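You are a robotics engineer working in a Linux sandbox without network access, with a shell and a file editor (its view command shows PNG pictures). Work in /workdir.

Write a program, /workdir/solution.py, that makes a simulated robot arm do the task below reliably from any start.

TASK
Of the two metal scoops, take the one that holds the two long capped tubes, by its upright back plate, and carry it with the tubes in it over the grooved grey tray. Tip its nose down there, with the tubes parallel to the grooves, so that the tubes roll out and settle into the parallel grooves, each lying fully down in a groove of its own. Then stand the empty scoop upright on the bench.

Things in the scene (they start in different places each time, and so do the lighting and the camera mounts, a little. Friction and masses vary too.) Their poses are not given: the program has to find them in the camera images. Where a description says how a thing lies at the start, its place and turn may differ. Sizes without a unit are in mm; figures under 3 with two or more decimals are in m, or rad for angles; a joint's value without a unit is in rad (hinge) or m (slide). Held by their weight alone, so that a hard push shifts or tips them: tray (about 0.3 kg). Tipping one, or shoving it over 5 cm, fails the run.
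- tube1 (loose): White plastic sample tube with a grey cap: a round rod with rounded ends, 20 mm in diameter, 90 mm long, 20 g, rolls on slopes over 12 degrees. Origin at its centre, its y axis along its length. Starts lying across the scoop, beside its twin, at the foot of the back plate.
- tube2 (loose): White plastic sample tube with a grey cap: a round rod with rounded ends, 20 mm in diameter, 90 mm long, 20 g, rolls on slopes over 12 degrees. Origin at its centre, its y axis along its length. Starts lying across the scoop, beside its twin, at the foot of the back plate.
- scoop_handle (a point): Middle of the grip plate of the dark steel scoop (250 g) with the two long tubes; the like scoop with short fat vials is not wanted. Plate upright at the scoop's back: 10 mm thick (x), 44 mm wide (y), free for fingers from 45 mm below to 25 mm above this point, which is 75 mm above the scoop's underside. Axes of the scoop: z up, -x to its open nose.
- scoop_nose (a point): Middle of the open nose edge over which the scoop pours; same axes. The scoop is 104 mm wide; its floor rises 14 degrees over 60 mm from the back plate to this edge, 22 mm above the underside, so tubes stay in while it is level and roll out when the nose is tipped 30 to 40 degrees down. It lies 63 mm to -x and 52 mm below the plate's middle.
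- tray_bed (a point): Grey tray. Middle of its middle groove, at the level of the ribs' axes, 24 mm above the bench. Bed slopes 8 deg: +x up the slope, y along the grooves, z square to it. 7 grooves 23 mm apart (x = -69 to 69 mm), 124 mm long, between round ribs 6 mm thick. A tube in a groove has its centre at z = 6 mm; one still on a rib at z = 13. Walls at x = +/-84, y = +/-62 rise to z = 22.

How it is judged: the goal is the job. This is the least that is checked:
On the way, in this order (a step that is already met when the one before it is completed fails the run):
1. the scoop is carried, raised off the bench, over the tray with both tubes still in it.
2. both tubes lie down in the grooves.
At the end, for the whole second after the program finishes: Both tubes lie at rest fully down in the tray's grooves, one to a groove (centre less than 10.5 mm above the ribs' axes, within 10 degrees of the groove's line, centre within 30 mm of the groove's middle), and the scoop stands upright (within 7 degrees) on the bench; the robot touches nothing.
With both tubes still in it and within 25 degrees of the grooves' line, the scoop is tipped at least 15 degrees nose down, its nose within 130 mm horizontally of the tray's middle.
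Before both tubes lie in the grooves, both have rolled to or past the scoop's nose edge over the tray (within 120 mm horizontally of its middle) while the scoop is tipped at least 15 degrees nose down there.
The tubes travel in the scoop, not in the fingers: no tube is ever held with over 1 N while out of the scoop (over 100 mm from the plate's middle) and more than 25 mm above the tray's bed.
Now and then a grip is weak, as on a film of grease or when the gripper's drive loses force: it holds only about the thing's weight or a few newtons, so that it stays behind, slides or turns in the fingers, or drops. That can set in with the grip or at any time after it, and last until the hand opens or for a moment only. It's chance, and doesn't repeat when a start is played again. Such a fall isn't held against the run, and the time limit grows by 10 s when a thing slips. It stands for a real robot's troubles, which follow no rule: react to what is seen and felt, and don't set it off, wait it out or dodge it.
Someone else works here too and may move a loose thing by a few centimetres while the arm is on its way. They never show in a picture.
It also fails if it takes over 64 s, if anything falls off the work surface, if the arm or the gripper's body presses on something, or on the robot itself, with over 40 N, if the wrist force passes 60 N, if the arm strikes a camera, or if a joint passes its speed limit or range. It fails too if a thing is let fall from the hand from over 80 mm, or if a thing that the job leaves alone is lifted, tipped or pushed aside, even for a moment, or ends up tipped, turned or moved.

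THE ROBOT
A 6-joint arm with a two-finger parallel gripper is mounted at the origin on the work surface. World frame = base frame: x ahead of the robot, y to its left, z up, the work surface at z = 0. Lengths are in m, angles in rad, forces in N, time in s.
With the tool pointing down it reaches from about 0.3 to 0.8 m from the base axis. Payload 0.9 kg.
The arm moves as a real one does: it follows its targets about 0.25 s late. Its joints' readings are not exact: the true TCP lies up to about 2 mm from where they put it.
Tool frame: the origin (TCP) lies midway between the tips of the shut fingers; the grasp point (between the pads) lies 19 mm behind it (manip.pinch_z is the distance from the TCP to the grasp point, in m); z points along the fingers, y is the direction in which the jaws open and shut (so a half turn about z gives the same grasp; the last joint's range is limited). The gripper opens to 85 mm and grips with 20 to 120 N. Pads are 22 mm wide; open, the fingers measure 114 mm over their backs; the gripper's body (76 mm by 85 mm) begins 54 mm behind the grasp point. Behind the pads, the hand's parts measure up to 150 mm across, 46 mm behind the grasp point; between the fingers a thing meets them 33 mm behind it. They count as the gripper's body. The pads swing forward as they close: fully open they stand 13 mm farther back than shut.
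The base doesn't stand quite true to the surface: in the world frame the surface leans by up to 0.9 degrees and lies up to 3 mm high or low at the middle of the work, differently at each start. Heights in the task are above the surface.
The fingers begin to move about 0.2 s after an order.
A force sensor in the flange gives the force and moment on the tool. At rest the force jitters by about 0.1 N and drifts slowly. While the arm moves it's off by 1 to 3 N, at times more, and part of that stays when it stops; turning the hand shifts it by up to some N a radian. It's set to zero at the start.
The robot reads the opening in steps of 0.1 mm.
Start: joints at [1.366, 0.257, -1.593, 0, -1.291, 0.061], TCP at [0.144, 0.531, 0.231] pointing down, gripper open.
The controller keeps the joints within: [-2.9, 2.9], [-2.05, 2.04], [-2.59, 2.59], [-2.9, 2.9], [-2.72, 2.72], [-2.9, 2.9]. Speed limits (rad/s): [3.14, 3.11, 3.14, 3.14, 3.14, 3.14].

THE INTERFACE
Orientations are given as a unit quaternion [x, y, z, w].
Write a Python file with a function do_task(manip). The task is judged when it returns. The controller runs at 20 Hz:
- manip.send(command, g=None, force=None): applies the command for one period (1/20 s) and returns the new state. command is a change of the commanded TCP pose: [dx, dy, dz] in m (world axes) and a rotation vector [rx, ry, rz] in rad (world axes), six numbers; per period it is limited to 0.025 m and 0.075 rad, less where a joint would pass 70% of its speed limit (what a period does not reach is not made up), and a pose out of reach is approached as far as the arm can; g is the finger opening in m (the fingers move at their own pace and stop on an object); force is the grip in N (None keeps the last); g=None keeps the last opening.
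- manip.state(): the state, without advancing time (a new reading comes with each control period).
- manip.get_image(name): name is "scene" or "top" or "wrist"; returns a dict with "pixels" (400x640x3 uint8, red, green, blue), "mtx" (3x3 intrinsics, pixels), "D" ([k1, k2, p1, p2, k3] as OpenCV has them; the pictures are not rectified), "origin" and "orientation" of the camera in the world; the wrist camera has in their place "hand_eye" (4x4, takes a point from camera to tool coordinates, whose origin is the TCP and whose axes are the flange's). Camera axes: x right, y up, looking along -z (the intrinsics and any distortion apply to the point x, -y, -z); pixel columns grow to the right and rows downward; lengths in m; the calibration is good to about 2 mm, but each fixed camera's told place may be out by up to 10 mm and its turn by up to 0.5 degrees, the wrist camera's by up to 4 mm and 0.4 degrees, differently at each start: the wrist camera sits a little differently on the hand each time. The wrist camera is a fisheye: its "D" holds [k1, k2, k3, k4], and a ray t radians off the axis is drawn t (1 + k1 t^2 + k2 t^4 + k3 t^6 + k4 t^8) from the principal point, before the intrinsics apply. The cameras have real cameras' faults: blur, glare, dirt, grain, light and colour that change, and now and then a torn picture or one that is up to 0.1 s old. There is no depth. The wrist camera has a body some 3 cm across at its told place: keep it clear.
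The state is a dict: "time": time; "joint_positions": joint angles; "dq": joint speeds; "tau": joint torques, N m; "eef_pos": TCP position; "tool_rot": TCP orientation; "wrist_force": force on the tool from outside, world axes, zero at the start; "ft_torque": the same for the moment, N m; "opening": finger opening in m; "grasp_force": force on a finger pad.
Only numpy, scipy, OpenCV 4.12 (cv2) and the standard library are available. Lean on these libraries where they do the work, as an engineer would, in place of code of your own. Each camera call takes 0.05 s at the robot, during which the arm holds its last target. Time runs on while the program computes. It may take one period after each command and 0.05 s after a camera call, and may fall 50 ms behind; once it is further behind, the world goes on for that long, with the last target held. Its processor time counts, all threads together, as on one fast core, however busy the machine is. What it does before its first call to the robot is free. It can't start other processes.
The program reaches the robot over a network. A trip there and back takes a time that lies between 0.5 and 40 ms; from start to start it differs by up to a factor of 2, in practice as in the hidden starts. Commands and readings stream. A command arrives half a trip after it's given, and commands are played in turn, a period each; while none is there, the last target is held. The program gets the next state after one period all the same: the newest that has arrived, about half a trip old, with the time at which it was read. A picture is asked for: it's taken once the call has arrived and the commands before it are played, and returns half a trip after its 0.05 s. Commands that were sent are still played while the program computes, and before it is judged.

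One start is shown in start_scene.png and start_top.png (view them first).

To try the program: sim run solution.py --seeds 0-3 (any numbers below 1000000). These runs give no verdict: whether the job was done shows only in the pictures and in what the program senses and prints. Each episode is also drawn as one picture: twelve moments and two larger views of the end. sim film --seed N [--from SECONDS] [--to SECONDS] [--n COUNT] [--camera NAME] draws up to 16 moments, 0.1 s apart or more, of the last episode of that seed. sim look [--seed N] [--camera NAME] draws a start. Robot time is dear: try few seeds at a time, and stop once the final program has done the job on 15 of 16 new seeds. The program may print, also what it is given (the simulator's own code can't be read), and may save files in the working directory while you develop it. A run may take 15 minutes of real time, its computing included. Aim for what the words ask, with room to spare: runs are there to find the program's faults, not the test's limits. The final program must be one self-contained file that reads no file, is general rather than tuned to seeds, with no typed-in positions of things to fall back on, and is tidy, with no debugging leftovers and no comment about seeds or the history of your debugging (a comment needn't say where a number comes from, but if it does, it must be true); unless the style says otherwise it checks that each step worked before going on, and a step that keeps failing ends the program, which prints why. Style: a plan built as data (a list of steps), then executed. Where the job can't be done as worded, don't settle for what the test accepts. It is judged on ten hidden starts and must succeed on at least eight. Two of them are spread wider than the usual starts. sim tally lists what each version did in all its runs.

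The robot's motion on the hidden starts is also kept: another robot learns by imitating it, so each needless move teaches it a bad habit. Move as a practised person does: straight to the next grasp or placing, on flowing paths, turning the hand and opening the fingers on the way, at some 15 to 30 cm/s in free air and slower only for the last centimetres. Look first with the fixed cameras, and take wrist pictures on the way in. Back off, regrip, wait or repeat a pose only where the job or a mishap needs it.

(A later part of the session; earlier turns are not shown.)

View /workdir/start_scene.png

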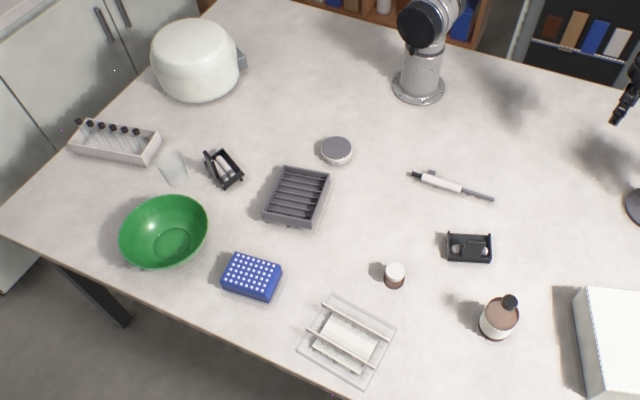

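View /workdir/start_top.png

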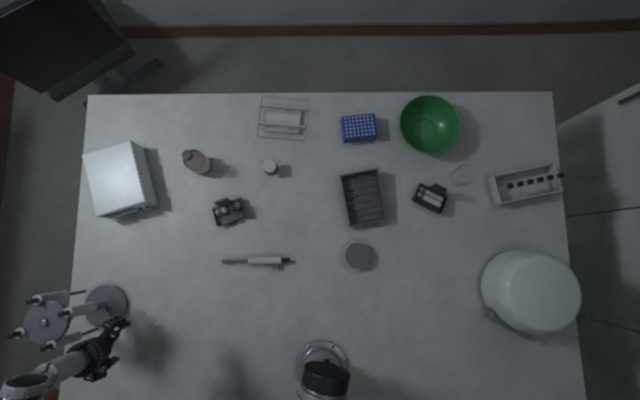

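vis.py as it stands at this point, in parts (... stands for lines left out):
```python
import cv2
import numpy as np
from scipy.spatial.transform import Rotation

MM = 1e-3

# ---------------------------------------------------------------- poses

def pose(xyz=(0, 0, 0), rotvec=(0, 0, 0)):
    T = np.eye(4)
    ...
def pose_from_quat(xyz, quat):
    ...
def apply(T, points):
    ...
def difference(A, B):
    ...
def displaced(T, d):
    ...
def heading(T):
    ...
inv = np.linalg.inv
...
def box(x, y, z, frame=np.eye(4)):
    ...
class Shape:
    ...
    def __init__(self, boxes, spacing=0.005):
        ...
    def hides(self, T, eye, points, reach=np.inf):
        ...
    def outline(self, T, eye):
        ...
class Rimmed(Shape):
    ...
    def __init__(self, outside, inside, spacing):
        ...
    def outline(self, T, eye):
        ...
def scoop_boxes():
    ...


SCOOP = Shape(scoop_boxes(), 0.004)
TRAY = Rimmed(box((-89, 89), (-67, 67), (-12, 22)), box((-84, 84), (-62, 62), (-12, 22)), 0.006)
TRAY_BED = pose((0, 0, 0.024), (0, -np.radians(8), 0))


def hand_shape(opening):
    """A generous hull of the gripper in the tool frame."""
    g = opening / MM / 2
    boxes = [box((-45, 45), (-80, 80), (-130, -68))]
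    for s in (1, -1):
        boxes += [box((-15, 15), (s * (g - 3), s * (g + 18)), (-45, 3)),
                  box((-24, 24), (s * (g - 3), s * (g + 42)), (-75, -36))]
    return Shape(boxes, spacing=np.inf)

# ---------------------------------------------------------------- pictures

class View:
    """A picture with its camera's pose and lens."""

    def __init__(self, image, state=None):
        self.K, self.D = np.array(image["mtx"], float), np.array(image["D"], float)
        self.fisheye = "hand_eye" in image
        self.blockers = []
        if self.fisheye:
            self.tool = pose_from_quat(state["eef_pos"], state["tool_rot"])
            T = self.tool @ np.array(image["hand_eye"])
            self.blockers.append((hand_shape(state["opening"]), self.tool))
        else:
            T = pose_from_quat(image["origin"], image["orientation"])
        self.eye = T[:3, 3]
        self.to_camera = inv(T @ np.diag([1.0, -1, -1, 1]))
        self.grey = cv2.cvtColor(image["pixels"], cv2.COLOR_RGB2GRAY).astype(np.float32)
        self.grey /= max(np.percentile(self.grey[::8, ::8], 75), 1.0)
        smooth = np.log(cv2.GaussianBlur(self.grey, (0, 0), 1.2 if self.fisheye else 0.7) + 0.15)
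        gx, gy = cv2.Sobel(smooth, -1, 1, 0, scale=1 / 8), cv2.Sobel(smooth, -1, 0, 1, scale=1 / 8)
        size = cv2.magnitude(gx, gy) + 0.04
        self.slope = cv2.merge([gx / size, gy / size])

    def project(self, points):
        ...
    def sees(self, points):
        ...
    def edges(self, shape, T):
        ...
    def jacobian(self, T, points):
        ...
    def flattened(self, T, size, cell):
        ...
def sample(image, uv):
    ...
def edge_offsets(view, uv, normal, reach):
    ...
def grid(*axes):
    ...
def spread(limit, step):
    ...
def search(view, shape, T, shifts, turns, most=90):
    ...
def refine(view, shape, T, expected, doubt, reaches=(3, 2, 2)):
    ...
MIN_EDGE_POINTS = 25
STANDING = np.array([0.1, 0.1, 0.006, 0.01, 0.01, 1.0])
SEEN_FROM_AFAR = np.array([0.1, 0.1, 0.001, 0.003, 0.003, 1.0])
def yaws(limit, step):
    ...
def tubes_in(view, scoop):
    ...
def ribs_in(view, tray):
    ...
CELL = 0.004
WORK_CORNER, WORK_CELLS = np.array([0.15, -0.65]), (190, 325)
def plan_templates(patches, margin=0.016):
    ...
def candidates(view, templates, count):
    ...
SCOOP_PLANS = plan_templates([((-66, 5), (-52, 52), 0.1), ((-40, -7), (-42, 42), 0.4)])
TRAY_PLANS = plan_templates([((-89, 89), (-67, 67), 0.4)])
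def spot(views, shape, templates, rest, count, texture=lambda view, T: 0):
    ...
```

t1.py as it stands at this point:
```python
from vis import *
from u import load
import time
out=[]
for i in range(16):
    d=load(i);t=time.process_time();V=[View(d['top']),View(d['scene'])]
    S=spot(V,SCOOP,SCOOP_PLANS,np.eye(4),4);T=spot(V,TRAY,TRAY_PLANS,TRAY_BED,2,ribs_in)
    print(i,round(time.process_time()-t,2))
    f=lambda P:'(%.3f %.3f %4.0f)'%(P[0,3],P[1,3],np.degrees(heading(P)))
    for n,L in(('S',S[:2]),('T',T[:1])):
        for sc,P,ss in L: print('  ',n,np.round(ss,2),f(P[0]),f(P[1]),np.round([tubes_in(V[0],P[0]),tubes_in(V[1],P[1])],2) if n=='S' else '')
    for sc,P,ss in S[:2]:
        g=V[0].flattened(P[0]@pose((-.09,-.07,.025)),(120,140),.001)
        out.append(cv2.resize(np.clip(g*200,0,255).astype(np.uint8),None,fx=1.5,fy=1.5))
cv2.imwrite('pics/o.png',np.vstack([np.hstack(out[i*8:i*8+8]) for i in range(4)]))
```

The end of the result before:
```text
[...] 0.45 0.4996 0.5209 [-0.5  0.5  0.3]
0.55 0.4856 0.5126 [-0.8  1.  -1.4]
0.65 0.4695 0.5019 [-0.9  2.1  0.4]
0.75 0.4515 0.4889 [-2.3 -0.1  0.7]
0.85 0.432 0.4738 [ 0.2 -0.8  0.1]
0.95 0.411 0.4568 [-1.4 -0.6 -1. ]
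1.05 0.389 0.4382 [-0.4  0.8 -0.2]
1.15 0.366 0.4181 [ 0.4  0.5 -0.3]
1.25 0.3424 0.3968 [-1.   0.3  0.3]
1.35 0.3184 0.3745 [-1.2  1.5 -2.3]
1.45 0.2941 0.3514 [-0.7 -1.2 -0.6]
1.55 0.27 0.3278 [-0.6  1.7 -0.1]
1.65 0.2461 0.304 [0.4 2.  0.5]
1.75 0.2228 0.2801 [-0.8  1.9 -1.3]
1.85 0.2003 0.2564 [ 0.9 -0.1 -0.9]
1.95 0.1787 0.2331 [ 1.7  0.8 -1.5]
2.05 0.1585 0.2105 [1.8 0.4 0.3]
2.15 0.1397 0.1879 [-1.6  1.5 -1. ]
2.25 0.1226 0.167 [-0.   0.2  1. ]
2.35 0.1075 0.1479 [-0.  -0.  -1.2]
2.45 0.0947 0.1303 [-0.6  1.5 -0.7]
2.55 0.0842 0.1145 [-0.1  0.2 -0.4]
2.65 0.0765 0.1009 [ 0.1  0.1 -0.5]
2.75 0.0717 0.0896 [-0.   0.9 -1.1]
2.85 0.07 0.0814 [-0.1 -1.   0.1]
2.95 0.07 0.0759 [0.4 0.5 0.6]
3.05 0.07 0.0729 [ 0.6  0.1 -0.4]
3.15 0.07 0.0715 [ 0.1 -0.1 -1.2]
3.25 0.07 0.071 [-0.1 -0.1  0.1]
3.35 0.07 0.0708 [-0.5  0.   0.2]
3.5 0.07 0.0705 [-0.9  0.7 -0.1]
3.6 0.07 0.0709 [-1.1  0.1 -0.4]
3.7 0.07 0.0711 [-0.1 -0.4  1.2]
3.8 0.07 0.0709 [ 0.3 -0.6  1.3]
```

```bash
cd /workdir; cat > job.py <<'E'

# ---------------------------------------------------------------- the arm

PERIOD = 0.05
LINKS = np.array([(0, 0, 0.2706), (0, 0.0084, 0), (0, 0, 0.4097), (0, 0.0042, 0.4628), (0, -0.0459, 0), (0, 0, 0)])
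AXES = np.array([(0, 0, 1), (0, 1, 0), (0, -1, 0), (0, 0, 1), (0, -1, 0), (0, 0, 1)], float)
FLANGE_TO_TCP = pose((0, 0, 0.3078), (0, 0, np.pi))
JOINT_LIMITS = np.array([2.9, 2.04, 2.59, 2.9, 2.72, 2.9])
PICTURE_AGE = 0.05


def kinematics(q):
    """The TCP's pose and Jacobian at joint angles q."""
    T, origins, axes = np.eye(4), [], []
    for link, axis, angle in zip(LINKS, AXES, q):
        T = T @ pose(link, axis * angle)
        origins.append(T[:3, 3])
        axes.append(T[:3, :3] @ axis)
    T = T @ FLANGE_TO_TCP
    return T, np.vstack([np.cross(axes, T[:3, 3] - np.array(origins)).T, np.transpose(axes)])


def joints_for(target):
    """Joint angles that put the TCP at a downward pose, without regard to their limits."""
    bearing = np.arctan2(target[1, 3], target[0, 3])
    twist = (bearing - heading(target) + np.pi) % (2 * np.pi) - np.pi
    q = np.array([bearing, 0.4, -1.6, 0, -1.1, twist])
    for _ in range(12):
        T, J = kinematics(q)
        q = q + np.clip(np.linalg.lstsq(J, difference(T, target), rcond=1e-3)[0], -0.4, 0.4)
    return q


class Arm:
    """Leads the TCP along straight legs, whose corners and ends a moving average rounds off."""

    WEIGHTS = np.hanning(12)[1:-1] / np.hanning(12).sum()

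    def __init__(self, manip):
        self.manip, self.state = manip, manip.state()
        self.history = deque([self.state], maxlen=8)
        self.opening = None
        self.commanded = self.tool
        self.halt(self.tool)

    @property
    def tool(self):
        return pose_from_quat(self.state["eef_pos"], self.state["tool_rot"])

    @property
    def time(self):
        return self.state["time"]

    def halt(self, at):
        self.lead = at
        self.trail = deque([at] * len(self.WEIGHTS), maxlen=len(self.WEIGHTS))

    def advance(self, target, speed, spin):
        """Move the leading pose on by one period. True once it's at the target."""
        d = difference(self.lead, target)
        periods = max(np.linalg.norm(d[:3]) / speed, np.linalg.norm(d[3:]) / spin) / PERIOD
        self.lead = displaced(self.lead, d / max(periods, 1))
        self.trail.append(self.lead)
        return periods <= 1

    def send(self):
        smooth = displaced(self.lead, self.WEIGHTS @ [difference(self.lead, T) for T in self.trail])
        d = difference(self.commanded, smooth)
        dq = np.linalg.lstsq(kinematics(self.state["joint_positions"])[1], d, rcond=1e-3)[0]
        d /= max(1, np.linalg.norm(d[:3]) / 0.0245, np.linalg.norm(d[3:]) / 0.073, np.abs(dq).max() / 0.09)
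        self.commanded = displaced(self.commanded, d)
        self.state = self.manip.send(d, self.opening, GRIP_FORCE)
        self.history.append(self.state)

    def off_lead(self):
        d = difference(self.tool, self.lead)
        return np.linalg.norm(d[:3]) + 0.08 * np.linalg.norm(d[3:])

    def picture(self):
        """A wrist picture, placed where the hand was when it was taken."""
        image = self.manip.get_image("wrist")
        before, self.state = self.state, self.manip.state()
        span = self.time - before["time"]
        share = max(1 - PICTURE_AGE / span, 0) if span > 0 else 1
        start = pose_from_quat(before["eef_pos"], before["tool_rot"])
        return View(image, displaced(start, share * difference(start, self.tool)), self.state["opening"])

# ---------------------------------------------------------------- the job

GRIP_FORCE = 80
OPEN = 0.042
NOSE = np.array([-0.063, 0, 0.0225])
CARRY_HEIGHT = 0.078
IN_HAND = np.array([0.02, 0.02, 0.02, 0.1, 0.1, 0.1])
POUR = dict(x0=0.0, z0=0.029, t0=20, x1=0.02, z1=0.025, t1=42, spin=0.3)


class Failed(Exception):
    pass


def raised(T, height):
    return pose((0, 0, height)) @ T


class Job:
    def __init__(self, manip):
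        self.manip, self.arm = manip, Arm(manip)
        self.last_picture = -1.0
        self.held = None

    def move(self, target, speed, spin=0.9, look=None, until=None):
        arm = self.arm
        while True:
            shoot = look is not None and arm.time - self.last_picture > 0.16
            for _ in range(2 if shoot else 1):
                arrived = arm.advance(target(), speed, spin)
            arm.send()
            if shoot:
                view = arm.picture()
                self.last_picture = arm.time
                look(view)
            if arrived and (until is None or until()):
                return

    def settle(self, within=0.0015, look=None):
        end, at = self.arm.time + 1.2, self.arm.lead
        self.move(lambda: at, 1, look=look, until=lambda: self.arm.off_lead() < within or self.arm.time > end)

    def survey(self):
        views = [View(self.manip.get_image(name)) for name in ("top", "scene")]
        scoops = spot(views, SCOOP, SCOOP_PLANS, np.eye(4), 4)
        best = max((s for s in scoops if s[0] > 0.5), key=lambda s: tubes_in(views[0], s[1][0]))
        self.scoop = displaced(best[1][0], difference(*best[1]) / 2)
        tray = spot(views, TRAY, TRAY_PLANS, TRAY_BED, 2, ribs_in)[0][1]
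        self.tray = displaced(tray[0], difference(*tray) / 2)
        print("scoop", fmt(self.scoop), "tray", fmt(self.tray))

    def locate(self, view, shape, T, rest):
        level = pose((T[0, 3], T[1, 3], 0), (0, 0, heading(T))) @ rest
        _, P = search(view, shape, T, grid(spread(0.06, 0.003), spread(0.06, 0.003), [0]), yaws(15, 5))
        _, P = search(view, shape, P, grid(spread(0.004, 0.001), spread(0.004, 0.001), spread(0.012, 0.003)), yaws(2, 2))
        return refine(view, shape, P, level, STANDING)

    def see_scoop(self, view):
        if np.linalg.norm((view.tool - self.scoop)[:2, 3]) < 0.2:
            q, T = self.locate(view, SCOOP, self.scoop, np.eye(4))
            print("%.2f scoop %.2f" % (self.arm.time, q), fmt(T), "tool", fmt(view.tool), "%.2f" % tubes_in(view, T))
            if q > 0.55:
                self.scoop = T

    def see_held(self, view):
        P = view.tool @ self.held
        q, T = refine(view, SCOOP, P, P, IN_HAND, (4, 2, 2))
        print("%.2f held %.2f" % (self.arm.time, q), np.round(difference(P, T) / MM, 1), self.arm.state["opening"], round(self.arm.state["grasp_force"]), np.round(self.arm.state["wrist_force"], 1))
        view.blockers.append((SCOOP, P))
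        return q, T

    def see_tray(self, view):
        self.see_held(view)
        if np.linalg.norm((view.tool - self.tray)[:2, 3]) < 0.2:
            q, T = self.locate(view, TRAY, self.tray, TRAY_BED)
            print("%.2f tray %.2f" % (self.arm.time, q), fmt(T), "tool", fmt(view.tool))
            if q > 0.5:
                self.tray = T

    def grip(self):
        arm = self.arm
        grips = [pose((0, 0, 0.073 - self.manip.pinch_z), (0, 0, s * np.pi / 2)) @ pose(rotvec=(np.pi, 0, 0)) for s in (1, -1)]
        def cost(G):
            q = joints_for(self.scoop @ G)
            return abs(q[5] - arm.state["joint_positions"][5]) + 10 * (abs(q[5]) > 2.6)
        G = min(grips, key=cost)
        arm.opening = OPEN
        at = lambda h: lambda: raised(upright(self.scoop) @ G, h)
        self.move(at(0.115), 0.3, look=self.see_scoop)
        self.move(at(0.062), 0.11, look=self.see_scoop, until=lambda: np.linalg.norm((arm.tool - arm.lead)[:2, 3]) < 0.006)
        self.move(at(0), 0.1, look=self.see_scoop)
        self.settle(0.004)
        arm.opening = 0
        for _ in range(30):
            self.settle(1)
            if arm.state["grasp_force"] > 30:
                break
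        self.held = inv(arm.tool) @ self.scoop
        view = arm.picture()
        q, T = self.see_held(view)
        self.held = inv(view.tool) @ T
        self.home = arm.lead
        print("held", np.round(difference(inv(G), self.held) / MM, 1))

    def pouring(self, x, z, tilt):
        return lambda: self.tray @ pose((x, 0, z), (0, np.radians(8 - tilt), 0)) @ pose(-NOSE) @ inv(self.held)

    def pour(self):
        p = POUR
        self.move(lambda: raised(self.home, CARRY_HEIGHT), 0.18, look=self.see_tray)
        self.move(self.pouring(p["x0"] + 0.01, 0.075, 4), 0.22, look=self.see_tray)
        self.move(self.pouring(p["x0"], 0.052, 14), 0.06, 0.4, look=self.see_tray, until=lambda: np.linalg.norm((self.arm.tool - self.arm.lead)[:2, 3]) < 0.012)
        self.move(self.pouring(p["x0"], p["z0"], p["t0"]), 0.06, 0.4, look=self.see_tray)
        self.move(self.pouring(p["x1"], p["z1"], p["t1"]), 0.06, p["spin"], look=self.see_held)
        self.settle(look=self.see_held)
        self.move(self.pouring(p["x1"] + 0.01, 0.075, 25), 0.15, 0.8, look=self.see_tray)

    def stand(self):
        self.move(lambda: raised(self.home, CARRY_HEIGHT), 0.28, look=self.see_tray)
        self.move(lambda: raised(self.home, 0.012), 0.15)
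        self.move(lambda: raised(self.home, 0.0007), 0.04)
        self.settle(0.001)
        self.arm.opening = OPEN
        while self.arm.state["opening"] < 0.02:
            self.settle(1)
        self.move(lambda: raised(self.home, 0.09), 0.2)
        self.settle(0.004)


def upright(T):
    return pose(T[:3, 3], (0, 0, heading(T)))


def fmt(T):
    return "(%.1f %.1f %.1f | %.1f %.1f %.1f)" % (*T[:3, 3] / MM, *Rotation.from_matrix(T[:3, :3]).as_euler("xyz", degrees=True))


def do_task(manip):
    job = Job(manip)
    job.survey(); job.grip(); job.pour(); job.stand()
E
python3 - <<'E'
s=open('vis.py').read()
s=s.replace("import cv2\n","from collections import deque\n\nimport cv2\n",1)
s=s.replace("def __init__(self, image, state=None):","def __init__(self, image, tool=None, opening=None):")
s=s.replace('self.tool = pose_from_quat(state["eef_pos"], state["tool_rot"])','self.tool = tool').replace('hand_shape(state["opening"])','hand_shape(opening)')
open('vis.py','w').write(s)
E
cat > wrap.py <<'E'

import pickle as _p, time as _t
_inner = do_task
class _Proxy:
    def __init__(s, m): s.m, s.log, s.pinch_z = m, [], m.pinch_z
    def state(s): return s.m.state()
    def send(s, c, g=None, force=None):
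        r = s.m.send(c, g, force); s.log.append(('send', np.array(c), g, r)); return r
    def get_image(s, n):
        a = s.m.state(); r = s.m.get_image(n); s.log.append(('image', n, r, a, s.m.state())); return r
def do_task(manip):
    p = _Proxy(manip)
    try: _inner(p)
    finally:
        for n in ('top', 'scene'): p.get_image(n)
        f='/workdir/data/r_%d.pkl' % _t.time_ns(); _p.dump(p.log, open(f, 'wb')); print('LOG', f)
E
cat vis.py job.py wrap.py > dev.py; sim run dev.py --seeds 0
```

```text
seed 0: ran (20.13 s, 0.76 s of it while the program computed)
  peaks (forces smoothed over 0.04 s; joint_speed as a share of its limit): {'wrist_N': 7.12, 'joint_speed': 0.4}
  printed:
    scoop (558.6 -305.6 -0.1 | 0.0 -0.0 13.4) tray (444.9 75.7 23.9 | 0.0 -8.0 -16.8)
    3.96 scoop 0.98 (562.5 -331.0 -4.3 | -0.0 -0.7 9.8) tool (490.3 -162.9 182.8 | -179.8 -0.3 -51.3) 0.89
    4.26 scoop 0.77 (562.7 -314.6 -12.8 | 0.1 -0.2 11.7) tool (529.1 -242.0 177.5 | -179.7 -0.3 -65.5) 0.97
    4.57 scoop 0.95 (561.4 -301.4 -3.9 | 0.0 -0.1 14.3) tool (556.2 -310.2 165.1 | -179.8 -0.2 -77.0) 0.68
    4.87 scoop 0.96 (561.0 -298.5 -1.8 | 0.0 0.0 14.1) tool (563.1 -323.9 141.2 | -179.8 -0.2 -79.3) 0.65
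    5.17 scoop 0.95 (561.0 -299.2 -1.5 | 0.0 0.0 14.0) tool (561.7 -310.2 118.2 | 180.0 -0.0 -77.3) 0.68
    5.47 scoop 0.94 (561.5 -301.1 -1.1 | 0.2 -0.0 13.8) tool (561.1 -300.0 113.6 | 179.9 0.0 -76.1) 0.73
    5.78 scoop 0.90 (561.4 -301.4 -1.4 | 0.2 -0.0 13.8) tool (562.1 -299.5 109.4 | -179.7 -0.3 -76.0) 0.75
    6.98 held 0.92 [ -0.3   0.7   2.8  66.1  29.6 -11. ] 0.009072 80 [  0.3 -13.5   7.1]
    held [ -0.7   0.5  -1.9 -12.6 -75.9  11.3]
    7.08 held 0.92 [ 0.   0.1 -0.  -6.1 33.1  3.3] 0.009072 80 [  0.7 -13.7   6.8]
    7.39 held 0.92 [-0.   0.  -0.2 -5.1 27.3  2.3] 0.009072 79 [  0.5 -14.2  -2.9]
    7.69 held 0.95 [-2.4 -0.1 -5.5 -6.1 32.6  2.8] 0.009072 79 [  0.3 -14.5  -2.5]
    8.00 held 0.94 [-2.3 -0.1 -5.4 -6.  36.6  2.4] 0.009072 79 [ -1.3 -16.1  -2.2]
    8.30 held 0.94 [-2.2 -0.  -5.3 -2.9 36.5  0.9] 0.009072 79 [  0.8 -16.5  -2.5]
    8.61 held 0.95 [-2.2  0.1 -5.5 -0.2 38.4  0.6] 0.009072 79 [ -1.2 -17.6  -4.1]
    8.91 held 0.95 [-2.1  0.3 -5.6  4.3 37.6  0.5] 0.009072 79 [ -1.6 -17.4  -1.6]
    8.91 tray 0.00 (444.9 75.7 23.9 | 0.0 -8.0 -16.8) tool (530.1 -96.6 135.5 | -177.6 -2.8 -93.5)
    9.22 held 0.95 [-2.   0.5 -5.6  7.6 38.1  0.9] 0.009072 79 [ -3.5 -17.5  -3.6]
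    9.22 tray 0.00 (444.9 75.7 23.9 | 0.0 -8.0 -16.8) tool (519.6 -30.0 135.9 | -176.7 -3.6 -99.1)
    9.52 held 0.95 [-1.8  0.5 -5.   8.7 36.5 -1.6] 0.009072 79 [ -3.8 -14.9  -2.4]
    9.52 tray 0.56 (446.1 87.5 20.2 | 0.1 -8.0 -16.0) tool (509.8 30.4 136.1 | -175.7 -4.1 -104.0)
    9.82 held 0.93 [-1.5  0.4 -4.4 -2.7 -7.1 -1.7] 0.009072 79 [ -2.2 -15.   -1.8]
    9.82 tray 0.95 (448.0 77.8 25.9 | 0.0 -8.1 -16.3) tool (501.6 58.3 132.0 | -172.4 -4.5 -106.5)
    10.12 held 0.95 [-1.2  0.2 -4.7  6.4 29.  -0.6] 0.009072 79 [ -2.3 -13.8  -2.2]
    10.12 tray 0.84 (447.9 78.2 25.7 | 0.0 -8.0 -16.3) tool (495.1 68.8 124.1 | -167.6 -4.5 -106.9)
    10.43 held 0.90 [-1.1  0.3 -4.3  0.9 -0.2  2.3] 0.009072 79 [ -2.5 -14.7  -1. ]
    10.73 held 0.84 [-1.3  0.4 -2.5  0.8 -4.8  4.5] 0.009072 79 [ -3.  -15.5  -1.6]
    11.03 held 0.94 [ 1.5 -0.5 -9.8  1.1  4.6  0.6] 0.009072 85 [ -2.9 -15.5  -1.3]
    11.34 held 0.94 [-0.1  0.1 -4.6 -0.8 -5.   1.9] 0.008928 87 [ -4.1 -14.3  -2.5]
    11.64 held 0.95 [ 0.1  0.1 -4.5 -1.7 -7.   0.4] 0.008928 88 [ -3.4 -15.5  -0. ]
    11.95 held 0.96 [ 0.6 -0.  -4.9  3.5 12.1 -0.8] 0.008928 88 [ -1.2 -15.6  -2.1]
    12.25 held 0.98 [ 0.7 -0.  -4.9 -0.4 -6.7  0.5] 0.008928 88 [ -3.2 -14.1  -1.4]
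    12.55 held 0.96 [ 0.7 -0.  -4.9  0.3 -3.1  0.1] 0.008928 88 [ -2.9 -14.4  -1.2]
    12.86 held 0.97 [ 0.8 -0.1 -5.   1.7  3.4 -0.6] 0.008928 88 [ -2.8 -14.4  -1.6]
    13.16 held 0.96 [ 0.7 -0.  -5.   0.1 -4.9  0.6] 0.008928 88 [ -3.1 -14.7  -2. ]
    13.16 tray 0.51 (452.8 83.9 23.8 | 0.0 -8.0 -16.1) tool (499.8 39.1 166.1 | -142.8 -3.2 -106.0)
    13.47 held 0.98 [ 0.5  0.  -5.1  1.4  2.4 -0.1] 0.008928 88 [ -4.5 -14.8  -1. ]
    13.47 tray 0.52 (453.0 83.9 23.8 | 0.1 -8.0 -16.0) tool (505.3 35.8 178.6 | -146.6 -3.3 -106.0)
    13.77 held 0.94 [-1.1  0.4 -2.8  2.5  8.   0.2] 0.008928 88 [ -3.7 -14.4  -0.1]
    13.77 tray 0.52 (453.1 84.4 23.9 | 0.0 -8.0 -16.0) tool (516.1 27.5 193.7 | -153.9 -3.5 -105.0)
    14.07 held 0.95 [-0.7  0.2 -5.6  7.3 37.1 -0.3] 0.008928 87 [ -1.6 -13.5   0.4]
    14.07 tray 0.00 (453.1 84.4 23.9 | 0.0 -8.0 -16.0) tool (528.2 -12.1 199.7 | -161.2 -3.6 -101.0)
    14.38 held 0.95 [-1.2  0.2 -6.   3.6 34.8  0.3] 0.008928 87 [ -1.3 -16.5  -0.6]
    14.38 tray 0.00 (453.1 84.4 23.9 | 0.0 -8.0 -16.0) tool (539.5 -79.0 198.6 | -167.4 -3.4 -95.2)
    14.68 held 0.95 [-1.7  0.1 -5.5 -1.2 34.5  0.3] 0.008928 87 [ -1.4 -14.5  -1.1]
    LOG /workdir/data/r_1799215028149476625.pkl
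seed 0 drawn, picture: /workdir/pics/film_18_0.png
1 run
```

```bash
cd /workdir; cat > show.py <<'E'
import sys,glob,pickle,cv2,numpy as np
def L(k): return pickle.load(open(sorted(glob.glob('data/r_*.pkl'))[k],'rb'))
if __name__=='__main__':
    log=L(int(sys.argv[1]));t0,t1=map(float,sys.argv[2:4]);st=int(sys.argv[4]) if len(sys.argv)>4 else 1
    a=[]
    for e in log:
        if e[0]=='image' and e[1]=='wrist' and t0<=e[4]['time']<=t1:
            im=e[2]['pixels'][40:340,160:480,::-1].copy();im=(255*(im/max(np.percentile(im,90),1)).clip(0,1)**.7).astype(np.uint8);cv2.putText(im,'%.2f'%e[4]['time'],(5,15),0,.5,(0,0,255));a.append(im)
    a=a[::st][:24];a+=[a[0]*0]*(-len(a)%6)
    cv2.imwrite('pics/o.png',np.vstack([np.hstack(a[i:i+6]) for i in range(0,len(a),6)]))
E
python3 show.py -1 6.9 14.2
```

View /workdir/pics/o.png

View /workdir/pics/film_18_0.png

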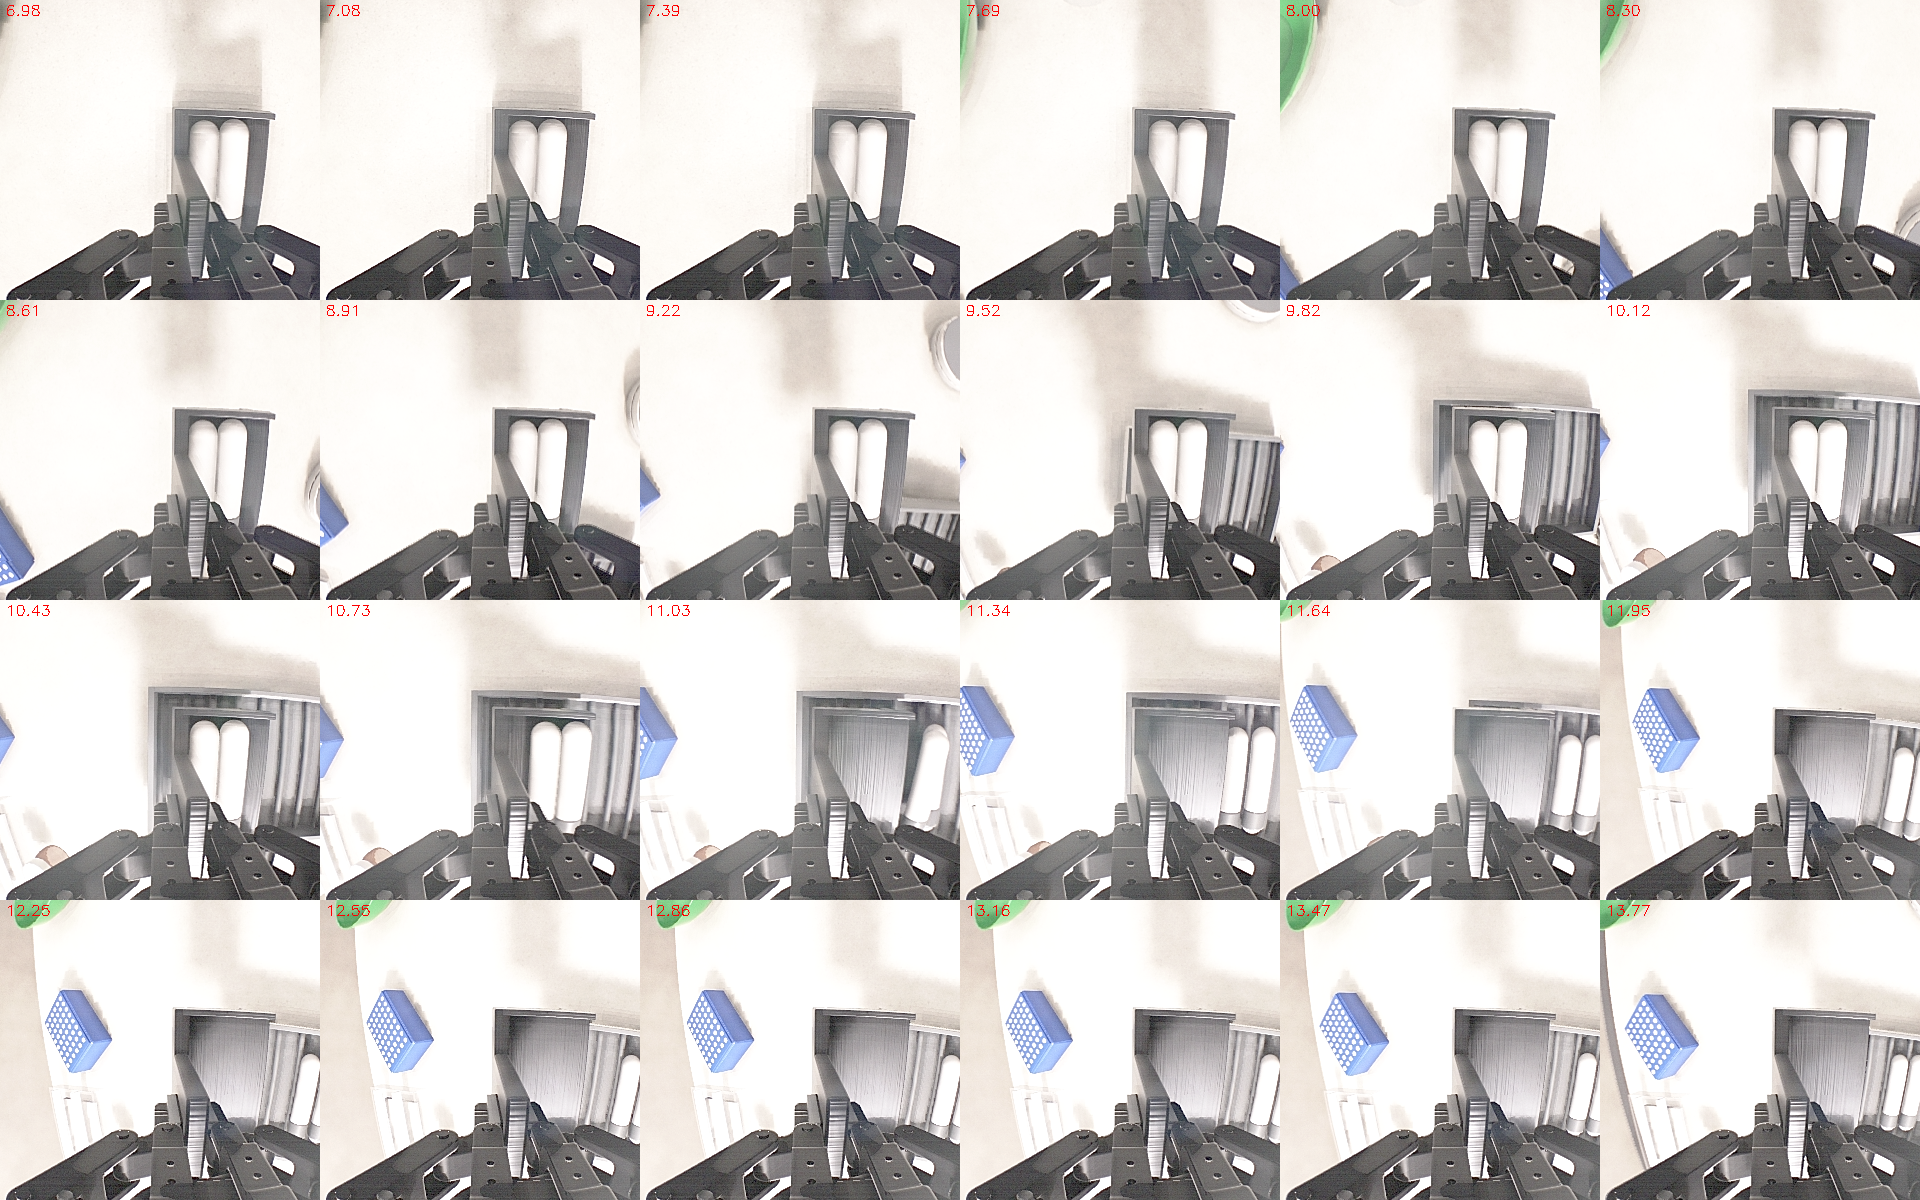

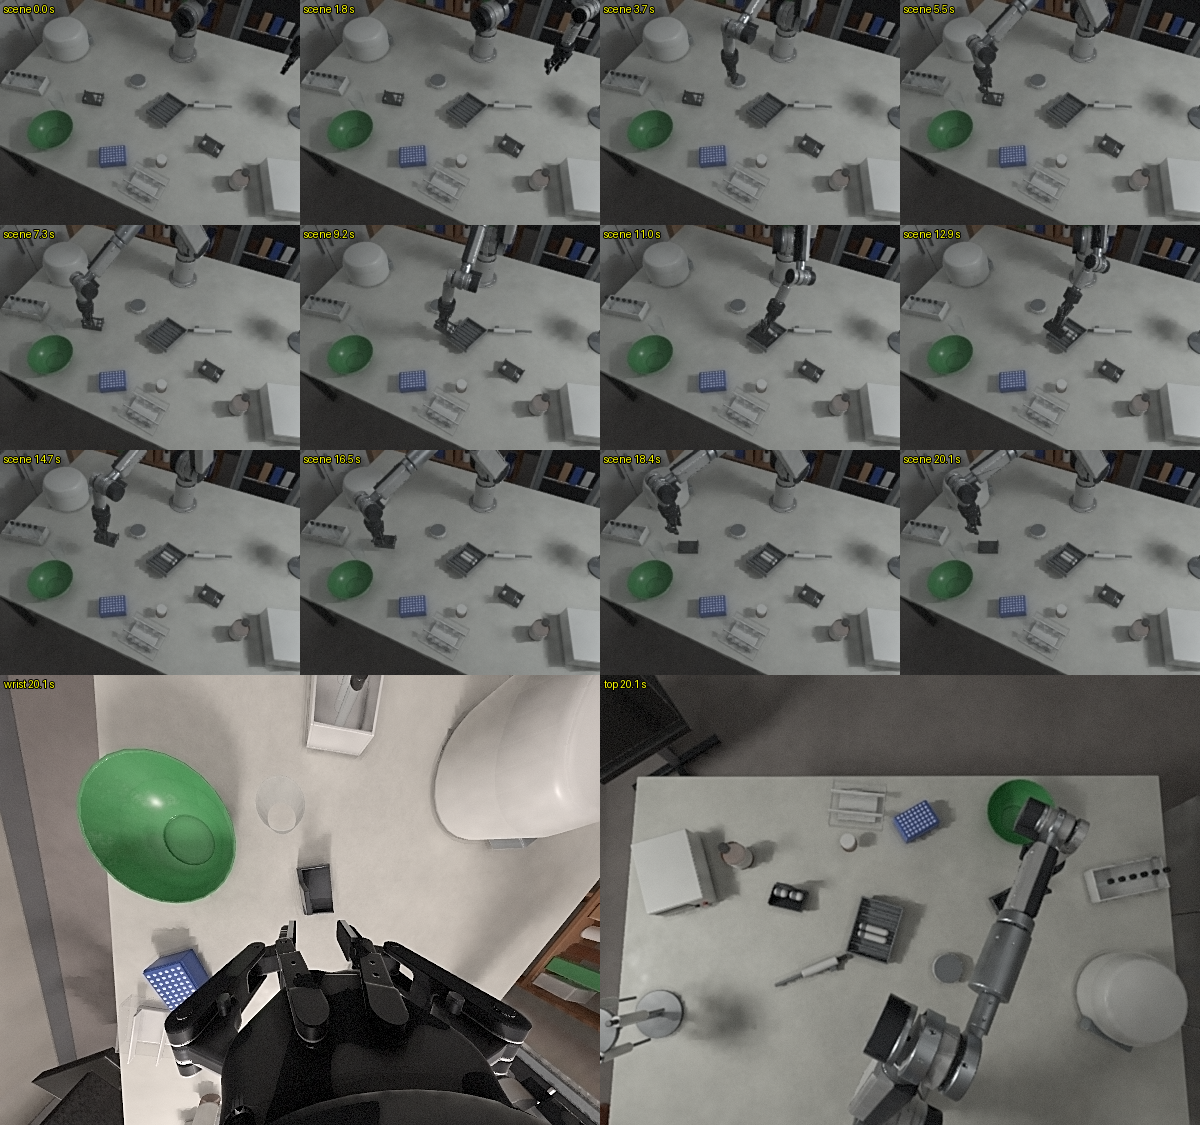

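```bash
cd /workdir; cat > t2.py <<'E'
from show import *
exec(open('vis.py').read()+open('job.py').read())
log=L(-1);cmd=None
for e in log:
    if e[0]=='send':
        s=e[3];T=pose_from_quat(s['eef_pos'],s['tool_rot'])
        cmd=T if cmd is None else displaced(cmd,e[1])
        if (3.7<s['time']<4.4) or (10<s['time'] and int(s['time']*20)%4==0): print('%.3f'%s['time'],fmt(cmd),fmt(T),np.round(s['joint_positions'],2),np.round(s['wrist_force'],1), np.round(difference(kinematics(s['joint_positions'])[0],T),4).max())
    elif e[3]['time']<5: print('img',e[1],e[3]['time'],e[4]['time'])
E
python3 t2.py
```

```text
img top 0.0 0.05
img scene 0.05 0.1083
img wrist 0.8667 0.9167
img wrist 1.1667 1.225
img wrist 1.475 1.525
img wrist 1.775 1.8333
img wrist 2.0833 2.1333
img wrist 2.3833 2.4417
img wrist 2.6917 2.7417
img wrist 2.9917 3.0417
img wrist 3.2917 3.35
img wrist 3.6 3.65
3.750 (499.3 -186.0 178.0 | 180.0 0.0 -54.9) (468.5 -120.9 185.5 | -179.9 -0.1 -43.7) [-0.18  0.14 -1.84  0.   -1.16  0.58] [  4.1 -12.   -1.2] 0.0
3.800 (506.0 -199.4 177.0 | 180.0 0.0 -57.3) (475.2 -134.0 184.5 | -179.9 -0.2 -46.0) [-0.21  0.16 -1.81  0.   -1.16  0.6 ] [  4.6 -13.1   0.9] 0.0
3.850 (512.6 -212.9 176.0 | 180.0 0.0 -59.8) (482.3 -147.3 183.7 | -179.8 -0.3 -48.4) [-0.23  0.19 -1.79  0.   -1.16  0.61] [  5.3 -13.1   0.5] 0.0
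3.900 (523.5 -234.8 174.4 | 180.0 0.0 -63.7) (489.1 -160.6 183.0 | -179.8 -0.3 -50.8) [-0.25  0.21 -1.76  0.   -1.16  0.63] [  3.8 -13.5  -2.2] 0.0
img wrist 3.9 3.9583
4.008 (532.5 -253.1 173.0 | 180.0 0.0 -67.1) (504.2 -190.6 181.2 | -179.8 -0.3 -56.2) [-0.3   0.27 -1.7   0.   -1.17  0.68] [  3.4 -12.4  -0.5] 0.0
4.058 (538.9 -266.6 172.0 | 180.0 0.0 -69.5) (510.3 -203.5 179.9 | -179.8 -0.3 -58.5) [-0.32  0.29 -1.67  0.   -1.18  0.7 ] [  3.  -14.    1.8] 0.0
4.108 (544.9 -280.0 170.8 | 180.0 0.0 -71.8) (516.4 -216.1 179.0 | -179.8 -0.2 -60.8) [-0.34  0.32 -1.64  0.   -1.18  0.72] [  3.6 -14.2   0.7] 0.0
4.158 (550.1 -292.8 169.5 | 180.0 0.0 -74.0) (522.7 -228.9 178.3 | -179.8 -0.2 -63.1) [-0.35  0.34 -1.61  0.   -1.19  0.75] [  2.5 -17.   -1.1] 0.0
4.208 (557.7 -314.0 165.8 | 180.0 0.0 -77.5) (529.1 -242.0 177.5 | -179.7 -0.3 -65.5) [-0.37  0.37 -1.57  0.   -1.19  0.77] [  4.  -14.3   0.4] 0.0
img wrist 4.2083 4.2583
4.308 (559.9 -321.2 163.1 | 180.0 0.0 -78.7) (541.6 -269.2 175.1 | -179.7 -0.3 -70.2) [-0.41  0.42 -1.5   0.   -1.21  0.82] [  1.7 -14.6  -0.8] 0.0
4.358 (561.1 -325.8 159.7 | 180.0 -0.0 -79.4) (546.6 -281.8 173.1 | -179.7 -0.2 -72.3) [-0.42  0.45 -1.47  0.   -1.21  0.84] [  1.2 -15.1  -1.3] 0.0
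img wrist 4.5083 4.5667
img wrist 4.8167 4.8667
10.017 (491.7 75.4 117.9 | -165.7 -4.4 -106.4) (495.9 66.9 125.4 | -168.3 -4.5 -107.0) [ 0.31  0.16 -2.   -0.24 -0.87  2.31] [ -4.3 -14.4  -2.9] 0.0
10.225 (492.3 71.5 118.5 | -164.6 -4.4 -106.5) (493.6 71.8 121.2 | -166.1 -4.4 -106.8) [ 0.33  0.14 -2.04 -0.28 -0.82  2.36] [ -4. -15.  -2.] 0.0
10.625 (491.2 69.9 105.6 | -157.9 -4.3 -107.1) (493.1 68.1 112.8 | -161.8 -4.5 -107.2) [ 0.35  0.12 -2.12 -0.38 -0.73  2.48] [ -2.4 -15.6  -1. ] 0.0
10.833 (490.9 70.0 106.9 | -154.5 -4.3 -107.3) (492.2 67.5 108.0 | -158.2 -4.5 -107.5) [ 0.37  0.11 -2.18 -0.49 -0.66  2.59] [ -3.6 -15.3  -1.4] 0.0001
11.233 (490.4 70.1 111.1 | -147.6 -4.1 -107.9) (491.9 67.3 110.5 | -151.7 -4.3 -107.8) [ 0.41  0.07 -2.27 -0.72 -0.58  2.84] [ -3.8 -14.1  -1.8] 0.0001
11.442 (490.1 70.2 113.2 | -144.1 -4.0 -108.1) (493.9 64.4 121.7 | -149.1 -4.0 -107.2) [ 0.41  0.03 -2.3  -0.79 -0.57  2.88] [ -3.4 -15.7  -3.1] 0.0001
11.842 (489.6 70.3 117.0 | -137.9 -3.8 -108.5) (498.9 48.6 149.6 | -145.0 -3.5 -106.4) [ 0.38 -0.05 -2.34 -0.86 -0.54  2.9 ] [ -3.5 -16.2  -1.5] 0.0001
12.000 (489.6 70.4 117.4 | -137.2 -3.8 -108.6) (499.9 43.4 159.1 | -143.7 -3.4 -106.1) [ 0.37 -0.07 -2.35 -0.88 -0.54  2.9 ] [ -2.8 -16.   -2.3] 0.0001
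12.200 (489.6 70.4 117.5 | -137.2 -3.8 -108.6) (500.5 40.2 165.0 | -142.8 -3.4 -105.8) [ 0.36 -0.09 -2.36 -0.9  -0.53  2.9 ] [ -2.8 -15.   -1.4] 0.0001
12.400 (489.6 70.4 117.5 | -137.2 -3.8 -108.6) (500.5 39.4 166.3 | -142.6 -3.4 -105.7) [ 0.36 -0.09 -2.36 -0.9  -0.53  2.9 ] [ -3.9 -14.3  -1.4] 0.0001
12.600 (489.6 70.4 117.5 | -137.2 -3.8 -108.6) (500.6 39.2 166.8 | -142.6 -3.4 -105.7) [ 0.36 -0.09 -2.36 -0.9  -0.53  2.9 ] [ -2.5 -14.3  -1.3] 0.0001
12.800 (489.6 70.4 117.5 | -137.2 -3.8 -108.6) (500.6 39.2 166.9 | -142.6 -3.4 -105.7) [ 0.36 -0.1  -2.36 -0.9  -0.53  2.9 ] [ -2.8 -14.1  -1.4] 0.0001
13.008 (490.3 70.2 118.8 | -137.7 -3.8 -108.5) (500.6 39.1 167.0 | -142.5 -3.4 -105.7) [ 0.36 -0.1  -2.36 -0.9  -0.53  2.9 ] [ -2.4 -14.7  -1.3] 0.0001
13.208 (494.6 68.9 127.6 | -141.5 -3.9 -108.3) (500.0 38.5 167.8 | -143.5 -3.2 -106.0) [ 0.35 -0.1  -2.34 -0.85 -0.54  2.85] [ -2.8 -15.8  -1.8] 0.0001
13.408 (503.2 66.0 141.7 | -147.8 -4.1 -107.6) (505.0 35.9 178.1 | -146.4 -3.2 -106.0) [ 0.34 -0.09 -2.28 -0.69 -0.59  2.68] [ -3.4 -14.   -1.9] 0.0001
13.617 (511.5 51.7 148.8 | -152.7 -4.4 -105.9) (512.3 32.2 189.3 | -151.2 -3.4 -105.7) [ 0.3  -0.06 -2.17 -0.5  -0.68  2.47] [ -4.  -14.3  -3.4] 0.0
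13.817 (518.3 20.4 150.0 | -156.6 -4.5 -103.0) (520.6 18.0 197.1 | -156.5 -3.6 -104.1) [ 0.23 -0.02 -2.07 -0.34 -0.77  2.25] [ -3.9 -16.1  -1.9] 0.0
14.017 (526.8 -35.5 147.9 | -161.4 -4.5 -98.1) (527.8 -10.3 199.7 | -161.0 -3.6 -101.2) [ 0.14  0.03 -1.99 -0.22 -0.84  2.02] [ -4.  -14.2  -1.2] 0.0
14.225 (533.7 -86.4 145.0 | -165.3 -4.2 -93.8) (535.5 -54.6 199.0 | -165.4 -3.5 -97.4) [ 0.01  0.09 -1.9  -0.12 -0.91  1.77] [ -2.  -13.1  -1.7] 0.0
14.425 (541.2 -144.9 141.3 | -169.5 -3.5 -88.8) (544.3 -108.5 197.4 | -169.7 -3.2 -92.8) [-0.11  0.17 -1.8  -0.05 -1.    1.53] [ -2.2 -15.6  -2.5] 0.0
14.625 (553.1 -238.6 135.1 | -175.9 -1.7 -81.0) (553.1 -169.5 194.8 | -174.2 -2.4 -87.5) [-0.23  0.28 -1.66 -0.02 -1.1   1.3 ] [ -1.6 -14.8  -2.1] 0.0
14.833 (559.2 -287.1 130.0 | -179.1 -0.4 -77.0) (563.8 -246.0 189.3 | -179.6 -0.9 -81.5) [-0.35  0.43 -1.46 -0.01 -1.23  1.07] [ -1.9 -14.7  -3.3] 0.0
15.033 (560.9 -300.1 111.6 | -180.0 -0.0 -76.0) (570.2 -301.2 181.1 | 177.0 0.8 -77.3) [-0.42  0.55 -1.31 -0.02 -1.33  0.93] [  0.1 -16.7  -2.1] 0.0
15.233 (560.9 -300.3 83.0 | 180.0 -0.0 -76.0) (571.1 -323.9 163.8 | 175.5 1.8 -75.3) [-0.45  0.62 -1.25 -0.03 -1.35  0.87] [  2.  -14.7  -2.8] 0.0
15.433 (560.9 -300.3 63.1 | 180.0 -0.0 -76.0) (573.6 -329.9 140.4 | 175.1 2.0 -74.5) [-0.46  0.65 -1.25 -0.03 -1.33  0.85] [  1.7 -15.4  -2.6] 0.0
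15.633 (560.9 -300.3 55.5 | 180.0 -0.0 -76.0) (572.7 -330.9 119.1 | 174.9 2.1 -74.3) [-0.46  0.67 -1.27 -0.03 -1.29  0.85] [  1.8 -14.7  -3. ] 0.0
15.833 (560.9 -300.3 53.7 | 180.0 -0.0 -76.0) (572.2 -331.3 108.5 | 174.9 2.2 -74.3) [-0.46  0.68 -1.27 -0.03 -1.28  0.85] [  0.5 -14.5  -2.4] 0.0
16.033 (560.9 -300.3 53.7 | 180.0 -0.0 -76.0) (572.1 -331.5 104.7 | 174.9 2.2 -74.3) [-0.46  0.69 -1.28 -0.03 -1.27  0.85] [  1.3 -14.4  -2.2] 0.0
16.233 (560.9 -300.3 53.7 | 180.0 -0.0 -76.0) (572.0 -331.5 103.7 | 174.8 2.2 -74.3) [-0.46  0.69 -1.28 -0.03 -1.27  0.85] [  0.8 -14.2  -2.3] 0.0
16.433 (560.9 -300.3 53.7 | 180.0 -0.0 -76.0) (572.0 -331.5 103.4 | 174.8 2.2 -74.3) [-0.46  0.69 -1.28 -0.03 -1.27  0.85] [  0.2 -14.8  -2. ] 0.0
16.633 (560.9 -300.3 53.7 | 180.0 -0.0 -76.0) (571.9 -331.5 103.3 | 174.8 2.2 -74.3) [-0.46  0.69 -1.28 -0.03 -1.27  0.85] [  0.6 -14.4  -2.3] 0.0
16.833 (560.9 -300.3 53.7 | 180.0 -0.0 -76.0) (571.9 -331.5 103.3 | 174.8 2.2 -74.3) [-0.46  0.69 -1.28 -0.03 -1.27  0.85] [  0.6 -14.1  -2.5] 0.0
17.033 (560.9 -300.3 53.8 | 180.0 -0.0 -76.0) (571.9 -331.7 103.4 | 174.8 2.2 -74.2) [-0.46  0.69 -1.28 -0.03 -1.27  0.85] [ -0.5 -15.2   2.1] 0.0
17.233 (560.9 -300.3 64.5 | 180.0 -0.0 -76.0) (571.9 -331.7 103.3 | 174.8 2.2 -74.2) [-0.46  0.69 -1.28 -0.03 -1.27  0.85] [  0.7 -14.6  -0.1] 0.0
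17.433 (560.9 -300.3 98.7 | 180.0 -0.0 -76.0) (569.6 -330.6 110.0 | 174.4 2.5 -74.3) [-0.46  0.68 -1.27 -0.03 -1.29  0.85] [  0.1 -15.2  -3.1] 0.0
17.633 (560.9 -300.3 132.6 | 180.0 -0.0 -76.0) (571.8 -331.8 143.0 | 174.7 2.2 -74.2) [-0.46  0.65 -1.24 -0.03 -1.34  0.84] [  1.2 -13.   -2.3] 0.0
17.833 (560.9 -300.3 142.9 | 180.0 -0.0 -76.0) (572.3 -332.3 174.2 | 174.8 2.1 -74.2) [-0.46  0.63 -1.21 -0.03 -1.39  0.84] [  1.2 -13.9  -0.4] 0.0
18.033 (560.9 -300.3 143.0 | 180.0 -0.0 -76.0) (572.0 -331.9 187.8 | 174.8 2.1 -74.2) [-0.46  0.62 -1.19 -0.03 -1.42  0.84] [  1.2 -14.7  -0. ] 0.0
18.233 (560.9 -300.3 143.0 | 180.0 -0.0 -76.0) (571.8 -331.6 191.1 | 174.8 2.2 -74.3) [-0.46  0.62 -1.19 -0.03 -1.43  0.84] [  0.3 -15.5  -1.4] 0.0
18.433 (560.9 -300.3 143.0 | 180.0 -0.0 -76.0) (571.8 -331.5 192.1 | 174.8 2.2 -74.3) [-0.46  0.62 -1.19 -0.03 -1.43  0.84] [  0.6 -15.5  -0.9] 0.0
18.633 (560.9 -300.3 143.0 | 180.0 -0.0 -76.0) (571.9 -331.5 192.4 | 174.8 2.2 -74.3) [-0.46  0.62 -1.19 -0.03 -1.43  0.84] [  1.1 -15.3  -1.2] 0.0
```

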